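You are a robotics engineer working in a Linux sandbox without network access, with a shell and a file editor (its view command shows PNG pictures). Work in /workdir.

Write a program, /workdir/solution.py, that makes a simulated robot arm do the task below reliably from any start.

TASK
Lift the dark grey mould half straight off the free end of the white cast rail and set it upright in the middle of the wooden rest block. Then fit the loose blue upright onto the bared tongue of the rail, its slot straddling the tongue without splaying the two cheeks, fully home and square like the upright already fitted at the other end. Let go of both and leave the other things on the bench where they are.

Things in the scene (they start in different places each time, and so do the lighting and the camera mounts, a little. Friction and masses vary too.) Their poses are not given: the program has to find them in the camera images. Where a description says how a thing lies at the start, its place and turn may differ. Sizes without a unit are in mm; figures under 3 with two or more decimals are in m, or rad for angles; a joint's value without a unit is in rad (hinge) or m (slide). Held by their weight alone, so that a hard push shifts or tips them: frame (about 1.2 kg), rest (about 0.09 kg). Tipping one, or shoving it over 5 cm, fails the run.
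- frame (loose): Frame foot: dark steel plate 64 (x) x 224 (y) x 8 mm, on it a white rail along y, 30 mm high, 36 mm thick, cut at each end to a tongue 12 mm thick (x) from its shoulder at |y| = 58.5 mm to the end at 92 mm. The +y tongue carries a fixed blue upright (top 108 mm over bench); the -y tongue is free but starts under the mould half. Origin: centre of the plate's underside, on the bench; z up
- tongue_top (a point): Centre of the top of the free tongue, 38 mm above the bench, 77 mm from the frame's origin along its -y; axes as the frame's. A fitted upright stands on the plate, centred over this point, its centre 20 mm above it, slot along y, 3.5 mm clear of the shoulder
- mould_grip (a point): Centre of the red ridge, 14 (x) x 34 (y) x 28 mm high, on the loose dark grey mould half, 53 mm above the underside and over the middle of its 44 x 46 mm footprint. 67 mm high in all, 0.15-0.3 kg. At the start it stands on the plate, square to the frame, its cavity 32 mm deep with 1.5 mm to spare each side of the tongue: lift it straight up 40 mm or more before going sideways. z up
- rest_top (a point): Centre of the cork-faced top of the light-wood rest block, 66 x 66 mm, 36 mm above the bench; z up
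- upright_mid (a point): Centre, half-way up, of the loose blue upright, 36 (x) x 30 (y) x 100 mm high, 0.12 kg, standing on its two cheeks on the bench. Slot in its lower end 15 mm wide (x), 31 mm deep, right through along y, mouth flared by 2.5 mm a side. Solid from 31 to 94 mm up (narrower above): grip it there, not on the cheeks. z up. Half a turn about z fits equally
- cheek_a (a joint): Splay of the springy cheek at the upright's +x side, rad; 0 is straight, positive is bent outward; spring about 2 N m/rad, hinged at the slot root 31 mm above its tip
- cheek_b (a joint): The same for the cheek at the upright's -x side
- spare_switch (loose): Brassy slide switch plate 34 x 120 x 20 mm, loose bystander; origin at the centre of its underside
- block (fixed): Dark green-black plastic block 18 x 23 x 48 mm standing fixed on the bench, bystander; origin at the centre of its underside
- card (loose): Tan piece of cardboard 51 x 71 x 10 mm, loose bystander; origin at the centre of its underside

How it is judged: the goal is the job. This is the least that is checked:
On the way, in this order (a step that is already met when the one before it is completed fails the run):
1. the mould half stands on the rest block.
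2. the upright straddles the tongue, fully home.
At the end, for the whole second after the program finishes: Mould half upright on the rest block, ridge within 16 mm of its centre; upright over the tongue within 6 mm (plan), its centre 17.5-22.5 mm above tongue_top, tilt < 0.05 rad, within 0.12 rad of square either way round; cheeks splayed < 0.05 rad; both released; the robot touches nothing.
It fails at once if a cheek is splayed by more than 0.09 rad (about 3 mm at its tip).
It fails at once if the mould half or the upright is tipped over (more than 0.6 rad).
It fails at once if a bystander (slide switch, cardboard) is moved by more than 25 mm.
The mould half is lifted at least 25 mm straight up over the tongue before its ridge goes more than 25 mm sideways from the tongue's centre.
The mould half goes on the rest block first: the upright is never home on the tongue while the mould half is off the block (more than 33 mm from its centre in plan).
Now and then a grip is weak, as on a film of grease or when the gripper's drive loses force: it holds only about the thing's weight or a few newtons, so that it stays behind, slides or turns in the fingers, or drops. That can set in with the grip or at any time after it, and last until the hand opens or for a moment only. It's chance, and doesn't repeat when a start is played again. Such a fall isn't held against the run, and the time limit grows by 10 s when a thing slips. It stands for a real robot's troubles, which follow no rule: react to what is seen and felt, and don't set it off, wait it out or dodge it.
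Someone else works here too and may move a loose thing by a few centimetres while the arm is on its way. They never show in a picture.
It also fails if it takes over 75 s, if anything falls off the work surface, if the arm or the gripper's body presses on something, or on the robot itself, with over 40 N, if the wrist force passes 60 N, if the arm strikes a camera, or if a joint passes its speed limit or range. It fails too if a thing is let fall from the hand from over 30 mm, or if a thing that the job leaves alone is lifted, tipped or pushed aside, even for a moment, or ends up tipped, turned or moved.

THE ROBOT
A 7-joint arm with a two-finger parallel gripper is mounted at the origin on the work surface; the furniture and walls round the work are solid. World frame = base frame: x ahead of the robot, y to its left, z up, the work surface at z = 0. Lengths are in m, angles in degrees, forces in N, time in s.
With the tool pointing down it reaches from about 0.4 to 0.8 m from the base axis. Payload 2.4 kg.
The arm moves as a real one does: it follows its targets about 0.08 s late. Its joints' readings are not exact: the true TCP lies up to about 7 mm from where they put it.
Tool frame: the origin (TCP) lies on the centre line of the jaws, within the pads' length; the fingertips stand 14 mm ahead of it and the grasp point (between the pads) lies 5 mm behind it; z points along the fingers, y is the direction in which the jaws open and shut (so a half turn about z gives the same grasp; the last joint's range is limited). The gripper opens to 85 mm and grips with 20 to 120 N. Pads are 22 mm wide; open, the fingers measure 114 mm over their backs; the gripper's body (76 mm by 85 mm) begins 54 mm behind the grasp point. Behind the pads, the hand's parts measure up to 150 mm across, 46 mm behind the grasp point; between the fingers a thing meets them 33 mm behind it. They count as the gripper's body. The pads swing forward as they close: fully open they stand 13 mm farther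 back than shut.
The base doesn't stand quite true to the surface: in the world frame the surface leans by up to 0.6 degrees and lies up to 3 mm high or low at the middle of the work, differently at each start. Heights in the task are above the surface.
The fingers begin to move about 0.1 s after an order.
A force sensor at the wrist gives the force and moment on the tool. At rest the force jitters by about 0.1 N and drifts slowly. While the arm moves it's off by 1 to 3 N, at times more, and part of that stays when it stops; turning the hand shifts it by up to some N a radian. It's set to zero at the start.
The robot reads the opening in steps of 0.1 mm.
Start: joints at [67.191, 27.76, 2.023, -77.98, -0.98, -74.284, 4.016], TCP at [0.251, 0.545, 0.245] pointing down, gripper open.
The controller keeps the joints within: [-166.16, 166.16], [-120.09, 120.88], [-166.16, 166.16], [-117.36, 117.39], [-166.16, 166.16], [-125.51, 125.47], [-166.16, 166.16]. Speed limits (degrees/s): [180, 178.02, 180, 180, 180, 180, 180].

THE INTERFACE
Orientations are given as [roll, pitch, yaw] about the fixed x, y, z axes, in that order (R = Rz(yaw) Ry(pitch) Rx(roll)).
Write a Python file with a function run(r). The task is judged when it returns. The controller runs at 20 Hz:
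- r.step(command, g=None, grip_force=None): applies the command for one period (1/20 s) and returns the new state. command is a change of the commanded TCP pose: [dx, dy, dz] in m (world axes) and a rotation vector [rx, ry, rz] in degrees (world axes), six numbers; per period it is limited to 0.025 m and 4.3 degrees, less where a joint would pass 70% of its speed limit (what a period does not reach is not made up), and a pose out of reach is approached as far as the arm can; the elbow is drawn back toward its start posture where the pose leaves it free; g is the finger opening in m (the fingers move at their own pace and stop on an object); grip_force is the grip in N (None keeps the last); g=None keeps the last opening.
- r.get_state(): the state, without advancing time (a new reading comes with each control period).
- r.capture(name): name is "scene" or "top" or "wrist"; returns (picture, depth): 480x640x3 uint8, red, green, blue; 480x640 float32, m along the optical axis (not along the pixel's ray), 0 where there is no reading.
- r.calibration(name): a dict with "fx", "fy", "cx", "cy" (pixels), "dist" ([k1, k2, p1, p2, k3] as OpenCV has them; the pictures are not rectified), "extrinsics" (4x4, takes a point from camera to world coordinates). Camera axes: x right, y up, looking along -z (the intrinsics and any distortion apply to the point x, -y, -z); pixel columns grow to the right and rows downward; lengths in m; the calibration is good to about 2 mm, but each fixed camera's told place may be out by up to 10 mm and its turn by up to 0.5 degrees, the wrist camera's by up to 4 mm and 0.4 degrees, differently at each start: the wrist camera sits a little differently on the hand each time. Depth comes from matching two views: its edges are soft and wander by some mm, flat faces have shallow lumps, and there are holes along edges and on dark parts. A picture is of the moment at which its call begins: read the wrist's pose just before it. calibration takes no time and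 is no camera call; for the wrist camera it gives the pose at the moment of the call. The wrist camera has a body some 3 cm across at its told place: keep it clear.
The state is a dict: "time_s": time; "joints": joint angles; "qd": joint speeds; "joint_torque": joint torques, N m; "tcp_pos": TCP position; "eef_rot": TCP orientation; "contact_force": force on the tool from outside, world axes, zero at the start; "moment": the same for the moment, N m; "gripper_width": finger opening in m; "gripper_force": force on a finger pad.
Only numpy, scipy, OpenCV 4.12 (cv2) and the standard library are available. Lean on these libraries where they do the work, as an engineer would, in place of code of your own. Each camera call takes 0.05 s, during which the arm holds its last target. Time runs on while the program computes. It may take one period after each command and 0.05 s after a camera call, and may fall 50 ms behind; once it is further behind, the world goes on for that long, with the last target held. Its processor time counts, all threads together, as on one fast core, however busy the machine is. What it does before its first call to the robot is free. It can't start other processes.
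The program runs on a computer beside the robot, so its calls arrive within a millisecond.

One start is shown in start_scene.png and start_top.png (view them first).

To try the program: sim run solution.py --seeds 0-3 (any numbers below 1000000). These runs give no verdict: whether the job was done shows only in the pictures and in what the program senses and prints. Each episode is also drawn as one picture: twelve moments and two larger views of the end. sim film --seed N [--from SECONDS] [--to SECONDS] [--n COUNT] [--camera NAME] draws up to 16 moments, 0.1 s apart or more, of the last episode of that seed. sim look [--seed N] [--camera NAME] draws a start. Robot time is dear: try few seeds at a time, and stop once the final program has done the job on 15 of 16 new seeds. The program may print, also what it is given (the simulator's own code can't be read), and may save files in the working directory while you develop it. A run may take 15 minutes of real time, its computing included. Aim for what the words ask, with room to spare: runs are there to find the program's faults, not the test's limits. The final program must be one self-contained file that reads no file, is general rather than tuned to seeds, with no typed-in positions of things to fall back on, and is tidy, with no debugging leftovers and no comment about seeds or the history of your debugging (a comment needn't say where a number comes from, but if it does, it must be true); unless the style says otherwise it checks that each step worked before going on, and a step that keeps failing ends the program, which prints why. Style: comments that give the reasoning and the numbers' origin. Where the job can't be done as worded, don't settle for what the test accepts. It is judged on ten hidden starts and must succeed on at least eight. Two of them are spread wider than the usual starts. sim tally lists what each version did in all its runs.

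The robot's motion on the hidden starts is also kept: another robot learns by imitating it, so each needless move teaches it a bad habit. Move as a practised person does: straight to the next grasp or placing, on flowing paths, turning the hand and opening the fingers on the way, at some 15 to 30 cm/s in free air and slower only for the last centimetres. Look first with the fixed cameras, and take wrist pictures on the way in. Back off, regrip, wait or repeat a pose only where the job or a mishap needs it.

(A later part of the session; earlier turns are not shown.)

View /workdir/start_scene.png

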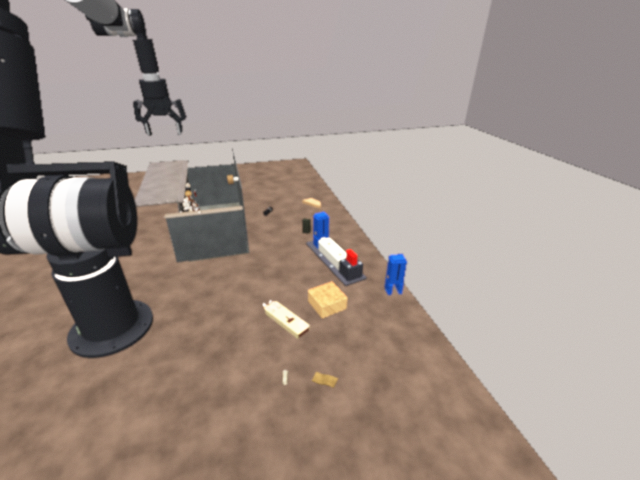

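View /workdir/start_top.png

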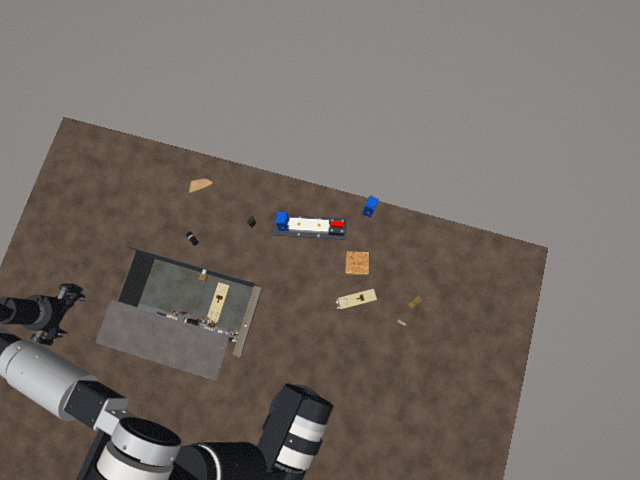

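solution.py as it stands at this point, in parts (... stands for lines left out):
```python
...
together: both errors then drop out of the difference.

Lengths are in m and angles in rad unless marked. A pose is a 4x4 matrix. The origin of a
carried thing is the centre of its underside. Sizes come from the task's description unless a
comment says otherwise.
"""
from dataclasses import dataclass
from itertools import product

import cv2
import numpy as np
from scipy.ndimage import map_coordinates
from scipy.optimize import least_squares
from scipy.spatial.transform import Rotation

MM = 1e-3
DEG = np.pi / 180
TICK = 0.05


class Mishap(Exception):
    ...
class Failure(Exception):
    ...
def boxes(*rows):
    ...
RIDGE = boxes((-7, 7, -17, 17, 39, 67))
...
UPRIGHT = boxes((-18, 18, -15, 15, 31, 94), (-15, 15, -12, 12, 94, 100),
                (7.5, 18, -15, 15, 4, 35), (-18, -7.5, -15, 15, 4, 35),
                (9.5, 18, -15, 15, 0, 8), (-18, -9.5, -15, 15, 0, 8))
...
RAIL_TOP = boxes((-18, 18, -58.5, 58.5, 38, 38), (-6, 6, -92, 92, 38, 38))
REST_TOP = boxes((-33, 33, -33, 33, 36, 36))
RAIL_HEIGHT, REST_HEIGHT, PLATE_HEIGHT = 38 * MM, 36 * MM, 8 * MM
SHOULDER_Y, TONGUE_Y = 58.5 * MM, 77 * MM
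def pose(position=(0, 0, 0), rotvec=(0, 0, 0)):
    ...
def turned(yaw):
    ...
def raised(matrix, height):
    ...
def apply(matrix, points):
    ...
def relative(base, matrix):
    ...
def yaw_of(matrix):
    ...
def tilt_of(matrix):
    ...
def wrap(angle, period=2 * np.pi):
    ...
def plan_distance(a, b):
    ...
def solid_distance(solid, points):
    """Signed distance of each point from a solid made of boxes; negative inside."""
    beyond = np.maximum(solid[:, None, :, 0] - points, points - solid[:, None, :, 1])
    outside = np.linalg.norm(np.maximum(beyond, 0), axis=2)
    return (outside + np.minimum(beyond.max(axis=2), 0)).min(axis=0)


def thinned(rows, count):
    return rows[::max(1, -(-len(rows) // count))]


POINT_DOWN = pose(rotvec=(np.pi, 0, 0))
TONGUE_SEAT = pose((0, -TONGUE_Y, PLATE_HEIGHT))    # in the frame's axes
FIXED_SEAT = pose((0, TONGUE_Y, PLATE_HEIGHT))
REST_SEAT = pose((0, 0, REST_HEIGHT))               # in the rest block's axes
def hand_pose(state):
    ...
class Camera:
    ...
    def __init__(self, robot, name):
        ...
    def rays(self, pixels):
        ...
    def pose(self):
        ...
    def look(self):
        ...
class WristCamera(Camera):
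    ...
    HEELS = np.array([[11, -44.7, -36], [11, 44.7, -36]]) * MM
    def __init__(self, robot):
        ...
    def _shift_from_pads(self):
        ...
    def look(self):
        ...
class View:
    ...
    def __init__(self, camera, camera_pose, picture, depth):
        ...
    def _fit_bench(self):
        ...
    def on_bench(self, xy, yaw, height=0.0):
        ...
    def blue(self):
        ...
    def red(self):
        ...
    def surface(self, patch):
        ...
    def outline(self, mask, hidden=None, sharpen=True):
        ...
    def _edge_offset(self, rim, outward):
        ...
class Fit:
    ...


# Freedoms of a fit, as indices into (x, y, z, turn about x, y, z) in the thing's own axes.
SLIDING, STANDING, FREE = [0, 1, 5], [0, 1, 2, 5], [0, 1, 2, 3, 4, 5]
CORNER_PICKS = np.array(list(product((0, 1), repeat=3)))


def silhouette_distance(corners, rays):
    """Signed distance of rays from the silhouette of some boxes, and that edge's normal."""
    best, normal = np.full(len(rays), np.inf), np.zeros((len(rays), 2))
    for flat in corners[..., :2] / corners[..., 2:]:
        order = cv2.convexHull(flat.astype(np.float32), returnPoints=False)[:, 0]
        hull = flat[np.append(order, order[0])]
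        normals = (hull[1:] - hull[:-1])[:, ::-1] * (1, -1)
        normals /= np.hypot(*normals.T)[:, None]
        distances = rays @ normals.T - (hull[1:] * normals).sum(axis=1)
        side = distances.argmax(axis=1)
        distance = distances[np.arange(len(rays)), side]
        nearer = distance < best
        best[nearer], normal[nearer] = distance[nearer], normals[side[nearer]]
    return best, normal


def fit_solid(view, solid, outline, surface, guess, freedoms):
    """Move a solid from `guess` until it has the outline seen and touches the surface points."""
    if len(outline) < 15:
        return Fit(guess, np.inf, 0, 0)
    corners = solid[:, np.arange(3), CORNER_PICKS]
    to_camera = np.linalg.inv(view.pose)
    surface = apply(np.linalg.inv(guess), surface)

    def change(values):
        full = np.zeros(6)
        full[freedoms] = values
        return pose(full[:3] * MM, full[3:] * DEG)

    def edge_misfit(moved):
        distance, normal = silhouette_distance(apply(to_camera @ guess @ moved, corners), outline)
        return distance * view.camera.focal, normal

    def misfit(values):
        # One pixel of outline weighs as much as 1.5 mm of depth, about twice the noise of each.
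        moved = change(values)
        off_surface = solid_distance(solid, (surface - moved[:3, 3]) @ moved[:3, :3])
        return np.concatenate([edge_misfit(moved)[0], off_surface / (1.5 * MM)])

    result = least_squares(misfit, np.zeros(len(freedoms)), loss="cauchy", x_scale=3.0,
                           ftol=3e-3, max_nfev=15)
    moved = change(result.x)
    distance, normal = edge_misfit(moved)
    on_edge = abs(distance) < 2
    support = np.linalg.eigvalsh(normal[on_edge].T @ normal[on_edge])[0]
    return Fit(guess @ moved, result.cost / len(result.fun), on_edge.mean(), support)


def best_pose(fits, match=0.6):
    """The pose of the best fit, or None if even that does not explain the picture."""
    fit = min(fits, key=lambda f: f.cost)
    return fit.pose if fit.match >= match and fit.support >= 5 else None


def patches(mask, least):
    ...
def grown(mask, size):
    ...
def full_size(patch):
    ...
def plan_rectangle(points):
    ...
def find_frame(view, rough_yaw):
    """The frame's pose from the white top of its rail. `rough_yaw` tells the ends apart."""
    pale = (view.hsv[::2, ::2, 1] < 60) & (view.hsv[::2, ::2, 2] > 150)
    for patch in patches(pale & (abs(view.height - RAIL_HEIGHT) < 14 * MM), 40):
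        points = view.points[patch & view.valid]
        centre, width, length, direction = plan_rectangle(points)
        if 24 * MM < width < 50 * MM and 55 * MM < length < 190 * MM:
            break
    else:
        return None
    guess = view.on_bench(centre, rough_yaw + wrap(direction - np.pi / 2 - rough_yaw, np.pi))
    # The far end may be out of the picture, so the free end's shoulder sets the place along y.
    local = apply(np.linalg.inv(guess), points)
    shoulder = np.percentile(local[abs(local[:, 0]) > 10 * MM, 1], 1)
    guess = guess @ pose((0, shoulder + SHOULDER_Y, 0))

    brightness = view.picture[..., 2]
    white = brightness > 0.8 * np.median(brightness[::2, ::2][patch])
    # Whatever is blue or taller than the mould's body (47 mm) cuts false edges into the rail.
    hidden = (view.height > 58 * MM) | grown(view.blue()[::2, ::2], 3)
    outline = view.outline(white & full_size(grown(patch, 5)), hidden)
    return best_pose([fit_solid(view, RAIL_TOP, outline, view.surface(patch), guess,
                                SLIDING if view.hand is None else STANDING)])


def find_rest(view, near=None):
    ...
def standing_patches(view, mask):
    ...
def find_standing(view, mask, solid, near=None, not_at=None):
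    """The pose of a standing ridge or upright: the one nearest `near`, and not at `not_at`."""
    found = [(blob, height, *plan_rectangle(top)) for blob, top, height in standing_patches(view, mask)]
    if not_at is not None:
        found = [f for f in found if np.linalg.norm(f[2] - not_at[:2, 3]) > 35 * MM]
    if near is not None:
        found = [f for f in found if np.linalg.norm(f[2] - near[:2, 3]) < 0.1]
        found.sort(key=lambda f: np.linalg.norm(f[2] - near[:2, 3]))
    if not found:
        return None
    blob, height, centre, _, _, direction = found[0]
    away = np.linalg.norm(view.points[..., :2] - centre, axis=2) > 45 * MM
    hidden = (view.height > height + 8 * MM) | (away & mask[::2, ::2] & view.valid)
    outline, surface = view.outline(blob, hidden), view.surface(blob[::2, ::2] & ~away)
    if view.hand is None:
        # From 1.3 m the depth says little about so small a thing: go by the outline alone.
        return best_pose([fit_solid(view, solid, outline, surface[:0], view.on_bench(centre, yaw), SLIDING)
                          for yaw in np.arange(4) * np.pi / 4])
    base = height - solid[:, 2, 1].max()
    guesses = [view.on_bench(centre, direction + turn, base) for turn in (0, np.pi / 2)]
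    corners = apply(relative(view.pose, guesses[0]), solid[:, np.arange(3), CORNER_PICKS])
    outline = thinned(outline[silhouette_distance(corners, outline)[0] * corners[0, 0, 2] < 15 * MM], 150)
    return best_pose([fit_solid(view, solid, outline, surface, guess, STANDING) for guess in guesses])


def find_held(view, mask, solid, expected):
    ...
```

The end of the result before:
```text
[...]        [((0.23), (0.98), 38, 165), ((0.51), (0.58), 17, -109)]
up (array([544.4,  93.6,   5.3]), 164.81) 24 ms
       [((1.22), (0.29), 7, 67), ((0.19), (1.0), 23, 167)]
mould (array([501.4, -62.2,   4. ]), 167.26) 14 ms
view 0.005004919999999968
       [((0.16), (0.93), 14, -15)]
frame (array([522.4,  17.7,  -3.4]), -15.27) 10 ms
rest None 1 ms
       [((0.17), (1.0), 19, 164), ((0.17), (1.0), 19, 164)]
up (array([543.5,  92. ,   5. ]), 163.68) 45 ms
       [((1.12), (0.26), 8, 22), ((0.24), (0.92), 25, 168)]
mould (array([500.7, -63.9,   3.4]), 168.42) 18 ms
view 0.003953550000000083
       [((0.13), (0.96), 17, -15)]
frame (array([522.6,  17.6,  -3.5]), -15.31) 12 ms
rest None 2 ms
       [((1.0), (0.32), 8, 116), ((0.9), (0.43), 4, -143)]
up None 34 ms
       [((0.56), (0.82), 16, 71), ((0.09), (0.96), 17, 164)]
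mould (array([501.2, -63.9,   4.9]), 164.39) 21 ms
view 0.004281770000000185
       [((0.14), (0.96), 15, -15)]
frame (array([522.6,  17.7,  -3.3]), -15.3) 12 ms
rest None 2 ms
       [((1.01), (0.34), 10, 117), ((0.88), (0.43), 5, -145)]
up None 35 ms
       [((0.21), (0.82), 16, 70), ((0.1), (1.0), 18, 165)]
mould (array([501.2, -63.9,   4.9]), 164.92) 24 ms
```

```bash
cd /workdir; python3 - <<'E'
s=open('solution.py').read()
s=s.replace('''def silhouette_distance(corners, rays):''','''def bevelled_corners(solid):
    """The corners of each box, cut by 1 mm to stand for the rounded edges the pictures show."""
    corners = solid[:, np.arange(3), CORNER_PICKS]
    inward = np.sign(solid.mean(axis=2)[:, None] - corners) * MM
    return np.concatenate([corners + inward * (1 - axis) for axis in np.eye(3)], axis=1)


def silhouette_distance(corners, rays):''')
s=s.replace("    corners = solid[:, np.arange(3), CORNER_PICKS]\n    to_camera","    corners = bevelled_corners(solid)\n    to_camera")
s=s.replace("guesses[0]), solid[:, np.arange(3), CORNER_PICKS])","guesses[0]), bevelled_corners(solid))")
s=s.replace("def best_pose(fits, match=0.6):","def best_pose(fits, match=0.6, support=5):").replace("fit.support >= 5","fit.support >= support")
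s=s.replace('''    return best_pose([fit_solid(view, RAIL_TOP, outline, view.surface(patch), guess,
                                SLIDING if view.hand is None else STANDING)])''','''    # In the top picture the rail is only 12 pixels wide, and its depth is some mm out.
    freedoms, support = (SLIDING, 1) if view.hand is None else (STANDING, 5)
    return best_pose([fit_solid(view, RAIL_TOP, outline, view.surface(patch), guess, freedoms)],
                     support=support)''')
s=s.replace("for yaw in np.arange(4) * np.pi / 4])","for yaw in np.arange(4) * np.pi / 4], match=0.85)")
s+='''

# ------------------------------------------------------------------------------------ motion

CRUISE_SPEED, VERTICAL_SPEED, FITTING_SPEED = 0.28, 0.22, 0.06
CREEP_SPEED = 0.01      # with the arm's lag, it runs on about 1 mm after a touch
TURN_SPEED = 75 * DEG   # the controller allows 86 degrees a second
COLLISION_FORCE = 18    # N: well over the sensor's error plus the load, well under the 40 allowed


def stroke(distance, speed=CRUISE_SPEED, angle=0.0):
    """The share of a move made in each period: it eases in, cruises and eases out."""
    at_speed = max(abs(distance) / speed, abs(angle) / TURN_SPEED)
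    # Ramps of at most 0.4 s, shorter for short moves, keep the acceleration near 1 m/s^2.
    ramp = np.clip(np.sqrt(0.4 * at_speed), 0.1, 0.4 * np.sqrt(speed / CRUISE_SPEED))
    count = int(np.ceil((max(at_speed, ramp) + ramp) / TICK))
    times = (np.arange(count) + 0.5) * TICK
    pace = 1 - np.cos(np.pi * np.minimum(np.minimum(times, times[::-1]) / ramp, 1))
    return pace / pace.sum()


def coordinates(hand):
    """A TCP pose as (x, y, z, lean about x, lean about y, yaw), so that moves can be added up.

    The last joint stands near zero when the yaw equals the TCP's bearing from the base. Counting
    the yaw from there keeps every turn on the side that the joint's range allows.
    """
    upright = hand @ POINT_DOWN
    bearing = np.arctan2(hand[1, 3], hand[0, 3])
    yaw = bearing + wrap(yaw_of(upright) - bearing)
    lean = Rotation.from_matrix((upright @ turned(-yaw))[:3, :3]).as_rotvec()
    return np.r_[hand[:3, 3], lean[:2], yaw]


def orientation(coords):
    return Rotation.from_rotvec((*coords[3:5], 0)) * Rotation.from_rotvec((0, 0, coords[5]))


def within_reach(hand):
    """Whether the last joint and the elbow stay inside their ranges at a TCP pose."""
    twist = coordinates(hand)[5] - np.arctan2(hand[1, 3], hand[0, 3])
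    # Fitted to joint readings: pointing down, the elbow is fully bent with the TCP 0.44 m from a
    # point 26 mm under the base. Leaning the hand shifts the wrist, roughly 0.35 m behind the TCP.
    as_if_plumb = hand[:3, 3] - 0.35 * (hand[:3, 2] + (0, 0, 1))
    return abs(twist) < 150 * DEG and 0.448 < np.linalg.norm(as_if_plumb + (0, 0, 0.026)) < 0.8


class Arm:
    """Plays a queue of small steps. Strokes that overlap in it add up to one flowing path."""

    def __init__(self, robot):
        self.robot = robot
        self.state = robot.get_state()
        self.target = coordinates(self.hand)
        self.queue = np.zeros((0, 6))
        self.recent = [self.target[:3]] * 3
        self.opening = None
        self.held_width = None      # set while a thing is held, to notice its loss
        self.trimming = True        # off in contact, where the trim would build up force

    @property
    def hand(self):
        return hand_pose(self.state)

    @property
    def force(self):
        return np.array(self.state["contact_force"])

    @property
    def width(self):
        return self.state["gripper_width"]

    @property
    def end(self):
        """Where the queued strokes end."""
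        return self.target + self.queue.sum(axis=0)

    def add(self, change, shares, delay=0):
        short = max(0, delay + len(shares) - len(self.queue))
        self.queue = np.vstack([self.queue, np.zeros((short, 6))])
        self.queue[delay:delay + len(shares), :len(change)] += np.outer(shares, change)

    def add_vertical(self, height, speed=VERTICAL_SPEED, delay=0):
        self.add((0, 0, height), stroke(height, speed), delay)

    def steer_to(self, hand):
        """Bend the queued path so that it ends at `hand`."""
        change = coordinates(hand) - self.end
        self.add(change, stroke(np.linalg.norm(change[:3]), angle=np.linalg.norm(change[3:])))

    def halt(self):
        """Drop the queue and call the target back to where the arm is."""
        self.queue = np.zeros((0, 6))
        self.add(self.state["tcp_pos"] - self.target[:3], [1.0])
        self._step()

    def _step(self):
        step = self.queue[0] if len(self.queue) else np.zeros(6)
        self.queue = self.queue[1:]
        # The joints settle about 1 mm off their target. At low speed, trim that away by comparing
        # the reading with the target of 1.5 periods ago (the arm's lag).
        trim = np.zeros(3)
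        if self.trimming:
            speed = np.linalg.norm(self.recent[2] - self.recent[0]) / (2 * TICK)
            error = (self.recent[0] + self.recent[1]) / 2 - self.state["tcp_pos"]
            trim = 0.15 * np.clip(error, -2 * MM, 2 * MM) / (1 + (speed / 0.08) ** 2)
        turn = orientation(self.target + step) * orientation(self.target).inv()
        self.target = self.target + step
        self.recent = self.recent[1:] + [self.target[:3]]
        self.state = self.robot.step(np.r_[step[:3] + trim, turn.as_rotvec(degrees=True)],
                                     g=self.opening, grip_force=GRIP_FORCE)

    def tick(self):
        """One period of motion, watching for a collision and for a lost load."""
        self._step()
        if np.linalg.norm(self.force) > COLLISION_FORCE:
            self.halt()
            raise Mishap("the hand ran into something")
        if self.held_width is not None and self.width < self.held_width - 4 * MM:
            self.held_width = None
            self.brake()
            raise Mishap("it slipped out of the fingers")

    def brake(self):
        """Replace the queue by a smooth stop within 0.2 s."""
        self.queue = self.queue[:4] * np.linspace(0.8, 0.2, 4)[:len(self.queue), None]

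    def play(self, leave=0):
        """Move on until only `leave` periods are left in the queue."""
        while len(self.queue) > leave:
            self.tick()


# ------------------------------------------------------------------------------------ the job

GRIP_FORCE = 50     # N: many times what the 3 N of the heaviest mould needs
ATTEMPTS = 4
FINGERTIPS = 14 * MM
LOW_THINGS = 48 * MM    # the tallest of the low things on the bench is the plastic block


@dataclass
class Piece:
    """A thing to be carried, and how it is handled."""
    name: str
    solid: np.ndarray   # its coloured part; the first box is the one gripped
    colour: object      # View method that gives that part's mask
    grip_height: float  # of the TCP over its underside
    quarters: tuple     # allowed hand yaws, in quarter turns from its x axis; odd ones grip across x
    gates: tuple        # (height over the seat, largest correction with which to go on down)
    pose: np.ndarray = None

    @property
    def height(self):
        return self.solid[:, 2, 1].max()

    def width(self, grasp):
        return abs(grasp[:3, 1]) @ np.ptp(self.solid[0], axis=1)

    def opening(self, grasp):
        """11 mm to spare a side covers the errors and keeps the hand narrow."""
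        return self.width(grasp) + 22 * MM


def hand_solid(opening):
    """Fingers, linkage, body and camera in the tool frame, each drawn out toward the wrist."""
    finger, link = opening / MM / 2 + 15, 54 + opening / MM / 4
    return boxes((-12, 12, -finger, finger, -300, 14), (-20, 20, -link, link, -300, -35),
                 (-40, 40, -43, 43, -300, -59), (0, 96, -36, 0, -300, -110))


def same_way_round(found, before):
    """Both pieces look alike after half a turn: keep the way round they had before."""
    return found @ turned(np.pi) if abs(wrap(yaw_of(found) - yaw_of(before))) > np.pi / 2 else found


class Job:
    def __init__(self, robot):
        self.top, self.wrist = Camera(robot, "top"), WristCamera(robot)
        self.arm = Arm(robot)
        # The fingertips stop 4 mm above the mould's body, with 24 mm of ridge between the pads.
        self.mould = Piece("mould half", RIDGE, View.red, 57 * MM, (1, 3), ((22 * MM, 6 * MM),))
        # The pads lie on the upright's solid part, and its top stays 14 mm short of the palm. Its
        # last gate is 6 mm above the 30 mm tongue and as wide as the slot's play.
        self.upright = Piece("upright", UPRIGHT, View.blue, 76 * MM, (0, 1, 2, 3),
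                             ((52 * MM, 6 * MM), (36 * MM, 1.5 * MM)))
        self.frame = self.rest = None
        self.grasp = None   # the TCP's pose in the axes of the piece in hand, or about to be
        self.survey(Camera(robot, "scene"))

    # ---- looking

    def survey(self, scene):
        """Find the things and the tall furniture with the fixed cameras."""
        for _ in range(ATTEMPTS):
            view = self.top.look()
            frame = find_frame(view, 0.0)
            ridge = view.red()[::2, ::2] & view.valid
            if frame is None:
                continue
            # The free end is the one with the red ridge on it.
            red = apply(np.linalg.inv(frame), view.points[ridge])
            red = red[np.hypot(red[:, 0], abs(red[:, 1]) - TONGUE_Y) < 40 * MM]
            if not len(red):
                continue
            self.frame = frame @ turned(np.pi if np.median(red[:, 1]) > 0 else 0)
            self.mould.pose = self.frame @ TONGUE_SEAT
            self.update_from_top(view)
            if self.rest is not None and self.upright.pose is not None:
                break
        else:
            raise Failure("the top camera does not show the frame, mould, rest block and upright")
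        # The top camera misses thin walls, which the scene camera sees from the side.
        tall = np.vstack([v.points[v.valid & (v.height > 0.125)] for v in (view, scene.look())])
        tcp = self.arm.target[:3]
        robot = ((tall[:, 2] > tcp[2] - 15 * MM) | (np.hypot(*tall[:, :2].T) < 0.22)
                 | (np.hypot(*(tall - tcp)[:, :2].T) < 0.07))
        tall = tall[~robot & (np.hypot(*tall[:, :2].T) < 0.95)]
        # Keep the highest point of each square centimetre.
        tall = tall[np.argsort(-tall[:, 2])]
        self.furniture = tall[np.unique(np.rint(tall[:, :2] / 0.01) @ (1000, 1), return_index=True)[1]]

    def update_from_top(self, view):
        """Take from a top picture whichever of the rest block and the upright the arm does not hide."""
        rest = find_rest(view)
        upright = find_standing(view, view.blue(), UPRIGHT, self.upright.pose, self.frame @ FIXED_SEAT)
        self.rest = self.rest if rest is None else rest
        self.upright.pose = self.upright.pose if upright is None else upright

    def seat(self, piece):
        return self.rest @ REST_SEAT if piece is self.mould else self.frame @ TONGUE_SEAT

    def see_frame(self, view):
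        found = find_frame(view, yaw_of(self.frame))
        self.frame = self.frame if found is None else found
        return found is not None

    def see_seat(self, piece, view):
        if piece is self.upright:
            return self.see_frame(view)
        found = find_rest(view, self.rest)
        self.rest = self.rest if found is None else found
        return found is not None

    def see_standing(self, piece, view):
        self.see_frame(view)    # so that the fixed upright is not taken for the loose one
        found = find_standing(view, piece.colour(view), piece.solid, piece.pose, self.frame @ FIXED_SEAT)
        if found is not None:
            piece.pose = same_way_round(found, piece.pose)
        return found is not None

    def see_held(self, piece, view):
        """Measure how the piece sits in the hand now: it may have slid or turned."""
        found = find_held(view, piece.colour(view), piece.solid, view.hand @ np.linalg.inv(self.grasp))
        if found is not None:
            piece.pose, self.grasp = found, relative(found, view.hand)
        return found is not None

    # ---- planning

    def obstacles(self, without=None, slack=0.0):
        """Points on the furniture, and rings round the tops of the uprights and the mould."""
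        angles = np.arange(12) * np.pi / 6
        ring = (22 * MM + slack) * np.c_[np.cos(angles), np.sin(angles), np.zeros(12)]
        tops = [raised(p.pose, p.height) for p in (self.mould, self.upright) if p is not without]
        tops.append(raised(self.frame @ FIXED_SEAT, self.upright.height))
        return np.vstack([self.furniture] + [top[:3, 3] + ring for top in tops])

    def placing(self, piece, grasp, from_hand):
        """The TCP pose that seats the piece with the least turning, or None if none is in reach."""
        seat = self.seat(piece)
        if piece is self.mould:
            # Its diagonal (64 mm) is less than the block's side, so any yaw will do.
            as_held = yaw_of(from_hand @ np.linalg.inv(grasp)) - yaw_of(seat)
            turns = as_held + np.arange(-6, 7) * 15 * DEG
        else:
            turns = (0, np.pi)
        hands = [seat @ turned(turn) @ grasp for turn in turns]
        if piece is self.upright:
            # From beyond the frame's end, the camera would have the upright in front of the rail.
            hands = [hand for hand in hands if hand[:3, 0] @ seat[:3, 1] > -0.5]
        hands.sort(key=lambda hand: -hand[:2, 1] @ from_hand[:2, 1])
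        return next((hand for hand in hands if within_reach(hand)), None)

    def choose_grasp(self, piece):
        """The grasp with the least turning that is in reach and keeps the hand clear."""
        options = []
        for quarter, lean in product(piece.quarters, np.array([0, -10, 10, -20, 20]) * DEG):
            # Leaning about the jaws' axis leaves the pads flat on the piece. Gripping across x
            # is preferred: the jaws then hold the slot centred, and the camera looks into it.
            grasp = (pose((0, 0, piece.grip_height)) @ turned(quarter * np.pi / 2)
                     @ POINT_DOWN @ pose(rotvec=(0, lean, 0)))
            hand = piece.pose @ grasp
            placing = self.placing(piece, grasp, hand) if within_reach(hand) else None
            if placing is not None:
                yaws = self.arm.end[5], coordinates(hand)[5], coordinates(placing)[5]
                effort = abs(np.diff(yaws)).sum() + 10 * abs(lean) + (0 if quarter % 2 else 2.0)
                options.append((effort, grasp))
        if not options:
            raise Failure(f"the {piece.name} or its seat is out of reach")
        points = self.obstacles(without=piece)
        points = points[np.linalg.norm(points[:, :2] - piece.pose[:2, 3], axis=1) < 0.2]
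        best = (np.inf, None)
        for effort, grasp in sorted(options, key=lambda option: option[0]):
            if effort >= best[0]:
                break
            room = solid_distance(hand_solid(piece.opening(grasp)),
                                  apply(np.linalg.inv(piece.pose @ grasp), points)).min(initial=1)
            # Each mm short of the fixed cameras' error (15 mm) weighs as much as 0.4 rad of turning.
            best = min(best, (effort + 0.4 * max(0, 15 - room / MM), grasp), key=lambda b: b[0])
        self.grasp = best[1]

    def queue_travel(self, goal, load=None):
        """Queue rise, crossing and descent to `goal`, overlapped as far as the obstacles allow.

        Returns the number of periods by which the descent outlasts the crossing.
        """
        arm = self.arm
        start, end = arm.end, coordinates(goal)
        across = (end - start) * (1, 1, 0, 1, 1, 1)
        length = np.linalg.norm(across[:2])
        crossing = stroke(length, angle=np.linalg.norm(across[3:]))
        done = np.cumsum(crossing)

        # Fingers (with the load), linkage and camera as upright cylinders round the TCP, each
        # (radius, reach below the TCP), give the lowest safe height at each point of the way.
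        hang = FINGERTIPS if load is None else self.grasp[2, 3]
        points = self.obstacles(without=load, slack=20 * MM)
        apart = cdist(start[:2] + np.outer(done, across[:2]), points[:, :2])
        floor = np.full(len(done), LOW_THINGS + hang)
        for radius, below in ((38 * MM, hang), (60 * MM, FINGERTIPS), (80 * MM, -35 * MM), (0.115, -0.11)):
            floor = np.maximum(floor, np.where(apart < radius, points[:, 2] + below, 0).max(axis=1))
        floor += 10 * MM
        floor[np.minimum(done, 1 - done) * length < 1.5 * MM] = 0
        # Cruising a little above the floor is what lets the corners be round.
        cruise = max(floor.max() + 15 * MM, start[2], end[2])

        def progress(shares, delay):
            return np.interp(np.arange(len(done)) - delay, np.arange(len(shares)), np.cumsum(shares), left=0)

        rise, sink = cruise - start[2], cruise - end[2]
        rising, sinking = stroke(rise, VERTICAL_SPEED), stroke(sink, 0.8 * VERTICAL_SPEED)
        wait = next(n for n in count() if (start[2] + rise * progress(rising, -n) >= floor).all())
        early = max(0, len(crossing) + 2 - len(sinking), len(rising) - wait if rise > MM else 0)
        late = next(n for n in count(early) if (cruise - sink * progress(sinking, n) >= floor).all())
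        arm.add((0, 0, rise), rising)
        arm.add(across, crossing, wait)
        arm.add((0, 0, -sink), sinking, wait + late)
        return len(arm.queue) - wait - len(crossing)

    # ---- moving

    def approach(self, goal, aim, gates, load=None):
        """Travel to above `goal`, letting `aim` correct the goal from wrist pictures on the way in.

        A gate is passed in motion if its picture confirms the goal. If it does not (someone has
        moved the thing), the hand shifts over at that height and looks again.
        """
        arm = self.arm
        tail = self.queue_travel(raised(goal, gates[0][0]), load)
        arm.play(leave=tail + 8)    # some 5 cm out: the goal has come into view
        seen = aim(self.wrist.look())
        if seen is not None:
            goal = seen
            arm.steer_to(raised(goal, gates[0][0]))
        above, leave = gates[0][0], min(tail + 3, 6)
        for height, tolerance in gates:
            if height < above:
                arm.add_vertical(height - above, FITTING_SPEED)
                above, leave = height, 3
            for _ in range(ATTEMPTS):
                arm.play(leave)
                seen, leave = aim(self.wrist.look()), 1
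                if seen is not None:
                    shift, goal = plan_distance(seen, goal), seen
                    turn = np.linalg.norm((coordinates(goal) - arm.end)[3:])
                    arm.steer_to(raised(goal, height))
                    if shift < tolerance and turn < 8 * DEG:
                        break
            else:
                raise Mishap("the wrist camera does not show it where it should be")
        return goal

    def pick(self, piece):
        arm = self.arm
        self.choose_grasp(piece)
        chosen_for = piece.pose

        def aim(view):
            nonlocal chosen_for
            seen = self.see_standing(piece, view)
            change = relative(chosen_for, piece.pose)
            if np.linalg.norm(change[:2, 3]) > 25 * MM or abs(yaw_of(change)) > 20 * DEG:
                self.choose_grasp(piece)    # more than the top camera's error: it was moved
                chosen_for = piece.pose
            arm.opening = piece.opening(self.grasp)
            return piece.pose @ self.grasp if seen else None

        # The last look is taken with the fingertips still 20 mm above the piece.
        hover = piece.height - piece.grip_height + FINGERTIPS + 20 * MM
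        self.approach(piece.pose @ self.grasp, aim, ((hover, 6 * MM),))
        arm.add_vertical(-hover, 0.6 * VERTICAL_SPEED)
        free = arm.force[2]
        while len(arm.queue) > 1:   # the fingers start 0.1 s after their order
            arm.tick()
            if arm.force[2] - free > 8:
                arm.halt()
                raise Mishap("a finger landed on something")
        self.close(piece)

    def close(self, piece):
        arm = self.arm
        arm.opening, arm.trimming = 0.0, False
        arm.tick()
        if piece is self.mould:
            self.update_from_top(self.top.look())   # costs no time while the fingers close
        for _ in range(25):
            before = arm.width
            arm.tick()
            if before - arm.width < 0.3 * MM and arm.width < piece.opening(self.grasp) - 5 * MM:
                break
        arm.trimming = True
        if abs(arm.width - piece.width(self.grasp)) > 3 * MM:
            raise Mishap(f"the fingers closed to {arm.width / MM:.1f} mm, which is not its width")
        arm.held_width = arm.width

    def place(self, piece):
        def aim(view):
            if self.see_held(piece, view) and self.see_seat(piece, view):
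                return self.placing(piece, self.grasp, goal)
            return None

        goal = self.placing(piece, self.grasp, self.arm.hand)
        if goal is None:
            raise Failure(f"the seat of the {piece.name} is out of reach")
        goal = self.approach(goal, aim, piece.gates, load=piece)
        self.set_down(goal)
        self.check_seated(piece)
        self.let_go(self.upright.width(turned(np.pi / 2)) + 22 * MM)

    def set_down(self, goal):
        """Lower the load until the seat carries it, giving way to any sideways push."""
        arm = self.arm
        # The pictures give the seat's height to about 1 mm: creep from 2 mm above it to 3 below.
        arm.add_vertical(goal[2, 3] + 2 * MM - arm.end[2], FITTING_SPEED)
        steps = round(5 * MM / (CREEP_SPEED * TICK))
        arm.add((0, 0, -5 * MM), np.full(steps, 1 / steps), len(arm.queue) - 2)
        readings = [arm.force]
        while len(arm.queue):
            arm.tick()
            push = arm.force - np.median(readings, axis=0)
            gap = arm.hand[2, 3] - goal[2, 3]
            if len(readings) < 5:
                readings.append(arm.force)      # still in free air: this is the load's weight
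            # The sensor is off by up to 3 N in motion, so only what exceeds that is contact.
            if push[2] > (3.5 if gap < 2.5 * MM else 7):
                arm.halt()
                if gap >= 2.5 * MM:
                    raise Mishap(f"it met something {gap / MM:.0f} mm above its seat")
                break
            # A cheek takes 6 N at its tip to splay too far, so give way from 2 N on.
            side = np.linalg.norm(push[:2])
            if side > 2:
                arm.add(push[:2] / side * min(0.1 * (side - 2), 0.4) * MM, [1.0])
        arm.trimming = False

    def check_seated(self, piece):
        """Before letting go, see that the piece is well inside the task's tolerances."""
        view = self.wrist.look()
        self.see_seat(piece, view)
        if not self.see_held(piece, view):
            raise Mishap("it cannot be seen in the hand")
        off = relative(self.seat(piece), piece.pose)
        aside, above = np.linalg.norm(off[:2, 3]), off[2, 3]
        if piece is self.mould:
            good = aside < 8 * MM and above < 3 * MM and tilt_of(off) < 0.1
        else:
            good = (aside < 3 * MM and above < 1.5 * MM and tilt_of(off) < 0.04
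                    and abs(wrap(yaw_of(off), np.pi)) < 0.06)
        if not good:
            raise Mishap(f"it is {aside / MM:.1f} mm beside and {above / MM:.1f} mm above its seat, "
                         f"tilted {tilt_of(off):.2f} rad")

    def let_go(self, opening):
        """Open the fingers; return as soon as the pads are 3 mm clear on each side."""
        arm = self.arm
        clear = min(arm.width + 6 * MM, opening - MM)
        arm.opening, arm.held_width = opening, None
        for _ in range(20):
            arm.tick()
            if arm.width > clear:
                arm.trimming = True
                return
        raise Failure("the fingers do not open")

    def recover(self, piece):
        """Get clear after a mishap and, if the piece is not in the hand, find it again."""
        arm = self.arm
        arm.trimming = True
        if arm.held_width is not None:
            clear = self.seat(piece)[2, 3] + self.grasp[2, 3] + piece.gates[0][0]
            arm.add_vertical(max(0, clear - arm.end[2]))
            arm.play()
            return
        self.let_go(max(piece.opening(self.grasp), arm.width))
        # From 60 mm above its top the wrist camera sees the piece and the bench around it.
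        arm.add_vertical(max(0, piece.height + 60 * MM - arm.end[2]))
        arm.play()
        if not self.see_standing(piece, self.wrist.look()):
            piece.pose = arm.hand @ np.linalg.inv(self.grasp)
            if not self.see_standing(piece, self.wrist.look()):
                raise Failure(f"the {piece.name} does not stand anywhere near the hand")

    def transfer(self, piece):
        """Carry a piece to its seat, starting over from wherever a mishap leaves it."""
        for attempt in range(ATTEMPTS):
            try:
                if attempt:
                    self.recover(piece)
                if self.arm.held_width is None:
                    self.pick(piece)
                self.place(piece)
                return
            except Mishap as mishap:
                print(f"{piece.name}, at {self.arm.state['time_s']:.1f} s: {mishap}")
        raise Failure(f"the {piece.name} was not seated in {ATTEMPTS} attempts")

    def withdraw(self):
        """Lift the fingertips 30 mm clear of the fitted upright."""
        self.arm.add_vertical(self.upright.height - self.grasp[2, 3] + FINGERTIPS + 30 * MM)
        self.arm.play()


def run(r):
    cv2.setNumThreads(1)    # processor time counts for all threads together
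    try:
        job = Job(r)
        job.transfer(job.mould)
        job.transfer(job.upright)
        job.withdraw()
        print("Done: the mould half is on the rest block and the upright is home.")
    except (Failure, Mishap) as reason:
        print(f"Stopped: {reason}.")
'''
s=s.replace("from itertools import product","from itertools import count, product").replace("from scipy.spatial.transform","from scipy.spatial.distance import cdist\nfrom scipy.spatial.transform")
s=s.replace("def thinned(rows, count):\n    return rows[::max(1, -(-len(rows) // count))]","def thinned(rows, most):\n    return rows[::len(rows) // most + 1]")
s=s.replace("    count = int(np.ceil((max","    periods = int(np.ceil((max").replace("np.arange(count) + 0.5","np.arange(periods) + 0.5")
open('solution.py','w').write(s)
E
cat > tail.py <<'E'

# ======== development recorder (appended to a copy only)
import pickle, time, traceback
_run=run; _L=[]; _P=[]; _T=[]
class _R:
    def __init__(s,r): s.r=r
    def __getattr__(s,n): return getattr(s.r,n)
    def step(s,c,**k): st=s.r.step(c,**k); _L.append((c,k,st)); return st
    def capture(s,n):
        st=s.r.get_state(); c=s.r.calibration(n); o=s.r.capture(n); _P.append((n,st,c)+tuple(o)); return o
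def _f(T): return 'None' if T is None else '(%.1f %.1f %.1f) yaw %.1f tilt %.1f'%(*T[:3,3]/MM,yaw_of(T)/DEG,tilt_of(T)/DEG)
def run(r):
    global best_pose
    def say(*a): _T.append('%.2f '%r.get_state()['time_s']+' '.join(map(str,a)))
    bp=best_pose
    def best_pose(f,**k):
        o=bp(f,**k); say('     fit',['%.2f/%.2f/%.0f'%(x.cost,x.match,x.support) for x in f],_f(o)); return o
    def wrapm(n):
        m=getattr(Job,n)
        def w(s,*a,**k):
            o='EXC'
            try: o=m(s,*a,**k); return o
            finally:
                x=''
                if n in('see_held','choose_grasp'): x='grasp '+_f(s.grasp@POINT_DOWN)
                if n=='check_seated': x=_f(relative(s.seat(a[0]),a[0].pose))+' | grasp '+_f(s.grasp@POINT_DOWN); print(a[0].name,x)
                if n=='set_down': x='gap %.1f'%((s.arm.hand[2,3]-a[-1][2,3])/MM)
                if n=='survey': x=_f(s.wrist.mount_error)
                say(n,o if isinstance(o,(bool,str)) else '',x)
        setattr(Job,n,w)
    for n in 'survey see_frame see_seat see_standing see_held choose_grasp close set_down check_seated let_go recover approach'.split(): wrapm(n)
    try: _run(_R(r))
    except Exception: traceback.print_exc(); print(traceback.format_exc())
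    k=int(_P[0][3].sum()); print('REC',k,'t=%.2f'%r.get_state()['time_s'])
    pickle.dump((_L,_P,_T),open('d/rec_%d.pkl'%k,'wb'))
E
cat > go.sh <<'E'
cat solution.py tail.py $2 > dev.py; sim run dev.py --seeds $1 | tee out.txt | grep -v "drawn\|printed"
awk '/^seed [0-9]+:/{s=$2+0} /REC/{system("mv d/rec_"$2".pkl d/r"s".pkl")}' out.txt
E
cat > sh.py <<'E'
import pickle,sys,cv2,numpy as np
np.set_printoptions(precision=1,suppress=True,linewidth=200)
L,P,T=pickle.load(open(f'd/r{sys.argv[1]}.pkl','rb'))
a,b=(float(sys.argv[2]),float(sys.argv[3])) if len(sys.argv)>2 else (0,999)
rows=[(float(t.split()[0])+.001,t) for t in T]
if len(sys.argv)>2: rows+=[(s['time_s'],'%.2f cmd %s p %s F %s w %.1f gf %.0f j4 %.0f'%(s['time_s'],c[:3]*1e3,s['tcp_pos']*1e3,s['contact_force'],s['gripper_width']*1e3,s['gripper_force'],s['joints'][3])) for c,k,s in L]
for t,x in sorted(rows,key=lambda r:r[0]):
    if a<=t<=b: print(x)
I=[cv2.putText(cv2.resize(p[3],(480,360)),'%.2f'%p[1]['time_s'],(5,25),0,.8,(0,255,0),2) for p in P[3:] if a<=p[1]['time_s']<=b][:20]
while len(I)%4 or not I: I.append(np.zeros((360,480,3),'u1'))
cv2.imwrite('a.png',np.vstack([np.hstack(I[i:i+4]) for i in range(0,len(I),4)])[...,::-1])
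E
bash go.sh 0; python3 sh.py 0
```

View /workdir/a.png

```text
seed 0: ran (16.12 s, 0.07 s of it while the program computed)
  peaks (forces smoothed over 0.04 s; joint_speed as a share of its limit): {'wrist_N': 5.37, 'joint_speed': 0.47}
    mould half (-0.5 0.5 1.0) yaw -93.5 tilt 0.1 | grasp (0.3 0.5 56.1) yaw 89.1 tilt 1.8
    upright (-0.3 -0.7 0.3) yaw 179.9 tilt 0.5 | grasp (-0.1 0.8 75.7) yaw -90.9 tilt 0.5
    Done: the mould half is on the rest block and the upright is home.
    REC 78516216 t=14.75
1 run
0.10      fit ['0.22/0.90/5'] (597.2 -35.6 0.3) yaw -23.1 tilt 0.4
0.10      fit ['0.32/0.96/19', '0.04/1.00/19', '0.04/1.00/19', '0.29/0.92/18'] (520.8 90.7 1.3) yaw 74.3 tilt 0.4
0.15 survey  (-1.8 -1.8 1.0) yaw 0.0 tilt 0.0
0.15 choose_grasp  grasp (0.0 0.0 57.0) yaw 90.0 tilt 0.0
2.80      fit ['0.17/0.97/18'] (589.8 -26.3 1.1) yaw -22.0 tilt 0.9
2.80 see_frame True 
2.80      fit ['0.89/0.23/7', '0.13/1.00/22'] (558.6 -104.2 8.6) yaw 159.6 tilt 0.9
2.80 see_standing True 
3.10      fit ['0.25/0.93/21'] (590.4 -26.8 0.9) yaw -22.1 tilt 0.9
3.10 see_frame True 
3.10      fit ['1.35/0.22/5', '0.13/1.00/25'] (559.1 -104.7 8.3) yaw 159.2 tilt 0.9
3.10 see_standing True 
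3.10 approach  
3.80      fit ['0.32/0.95/16', '0.10/0.95/19', '0.10/0.95/19', '0.30/0.93/21'] (521.0 91.0 1.2) yaw 74.7 tilt 0.4
4.05 close  
5.55      fit ['0.56/0.69/30'] (509.6 -327.0 74.6) yaw -20.1 tilt 1.3
5.55 see_held True grasp (0.3 0.6 56.3) yaw 89.2 tilt 1.7
5.55 see_seat False 
5.85      fit ['0.56/0.69/30'] (497.3 -385.8 73.6) yaw -20.0 tilt 1.7
5.85 see_held True grasp (0.2 0.6 56.3) yaw 89.1 tilt 1.9
5.85      fit ['0.32/0.83/59', '0.32/0.83/59'] (493.7 -384.2 -0.8) yaw 72.8 tilt 0.9
5.85 see_seat True 
6.15      fit ['0.55/0.68/30'] (493.7 -387.8 57.3) yaw -20.1 tilt 0.5
6.15 see_held True grasp (0.3 0.5 56.3) yaw 89.2 tilt 1.7
6.15      fit ['0.41/0.74/57', '0.40/0.73/50'] (493.1 -384.3 -1.0) yaw 73.0 tilt 0.8
6.15 see_seat True 
6.15 approach  
6.85 set_down  gap 0.4
6.90      fit ['0.36/0.73/39', '0.36/0.73/39'] (493.4 -384.2 -1.4) yaw 73.6 tilt 0.8
6.90 see_seat True 
6.90      fit ['0.55/0.68/29'] (493.0 -385.0 35.6) yaw -19.9 tilt 0.8
6.90 see_held True grasp (0.3 0.5 56.1) yaw 89.1 tilt 1.8
6.90 check_seated  (-0.5 0.5 1.0) yaw -93.5 tilt 0.1 | grasp (0.3 0.5 56.1) yaw 89.1 tilt 1.8
7.10 let_go  
7.10 choose_grasp  grasp (0.0 0.0 76.0) yaw -90.0 tilt 0.0
9.15      fit ['0.20/0.95/19'] (589.7 -25.1 0.5) yaw -23.1 tilt 1.0
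9.15 see_frame True 
9.15      fit ['0.14/0.93/30', '0.75/0.52/14'] (511.8 97.2 3.3) yaw 74.5 tilt 1.0
9.15 see_standing True 
9.45      fit ['0.22/0.95/21'] (589.8 -25.3 -0.3) yaw -23.2 tilt 1.0
9.45 see_frame True 
9.45      fit ['0.09/1.00/33', '0.84/0.33/10'] (511.7 97.2 2.5) yaw 75.0 tilt 1.0
9.45 see_standing True 
9.45 approach  
10.50 close  
12.00      fit ['0.22/0.91/40'] (548.6 -48.6 74.4) yaw 137.9 tilt 0.6
12.00 see_held True grasp (0.0 0.7 76.0) yaw -91.1 tilt 0.3
12.00      fit ['0.19/0.93/6'] (589.0 -25.7 1.5) yaw -23.3 tilt 1.0
12.00 see_frame True 
12.00 see_seat True 
12.30      fit ['0.22/0.92/43'] (557.6 -87.9 75.5) yaw 153.2 tilt 0.9
12.30 see_held True grasp (-0.0 0.7 75.9) yaw -91.3 tilt 0.2
12.30      fit ['0.21/0.93/13'] (588.9 -26.1 1.8) yaw -23.1 tilt 0.9
12.30 see_frame True 
12.30 see_seat True 
12.70      fit ['0.22/0.89/42'] (558.3 -96.4 50.3) yaw 156.6 tilt 0.9
12.70 see_held True grasp (-0.0 0.7 76.0) yaw -91.0 tilt 0.3
12.70      fit ['0.23/0.94/21'] (589.2 -26.4 1.2) yaw -23.2 tilt 0.9
12.70 see_frame True 
12.70 see_seat True 
12.70 approach  
13.75 set_down  gap -0.0
13.80      fit ['0.28/0.94/2'] None
13.80 see_frame False 
13.80 see_seat False 
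13.80      fit ['0.32/0.79/33'] (558.4 -97.8 8.9) yaw 156.8 tilt 0.8
13.80 see_held True grasp (-0.1 0.8 75.7) yaw -90.9 tilt 0.5
13.80 check_seated  (-0.3 -0.7 0.3) yaw 179.9 tilt 0.5 | grasp (-0.1 0.8 75.7) yaw -90.9 tilt 0.5
14.00 let_go
```

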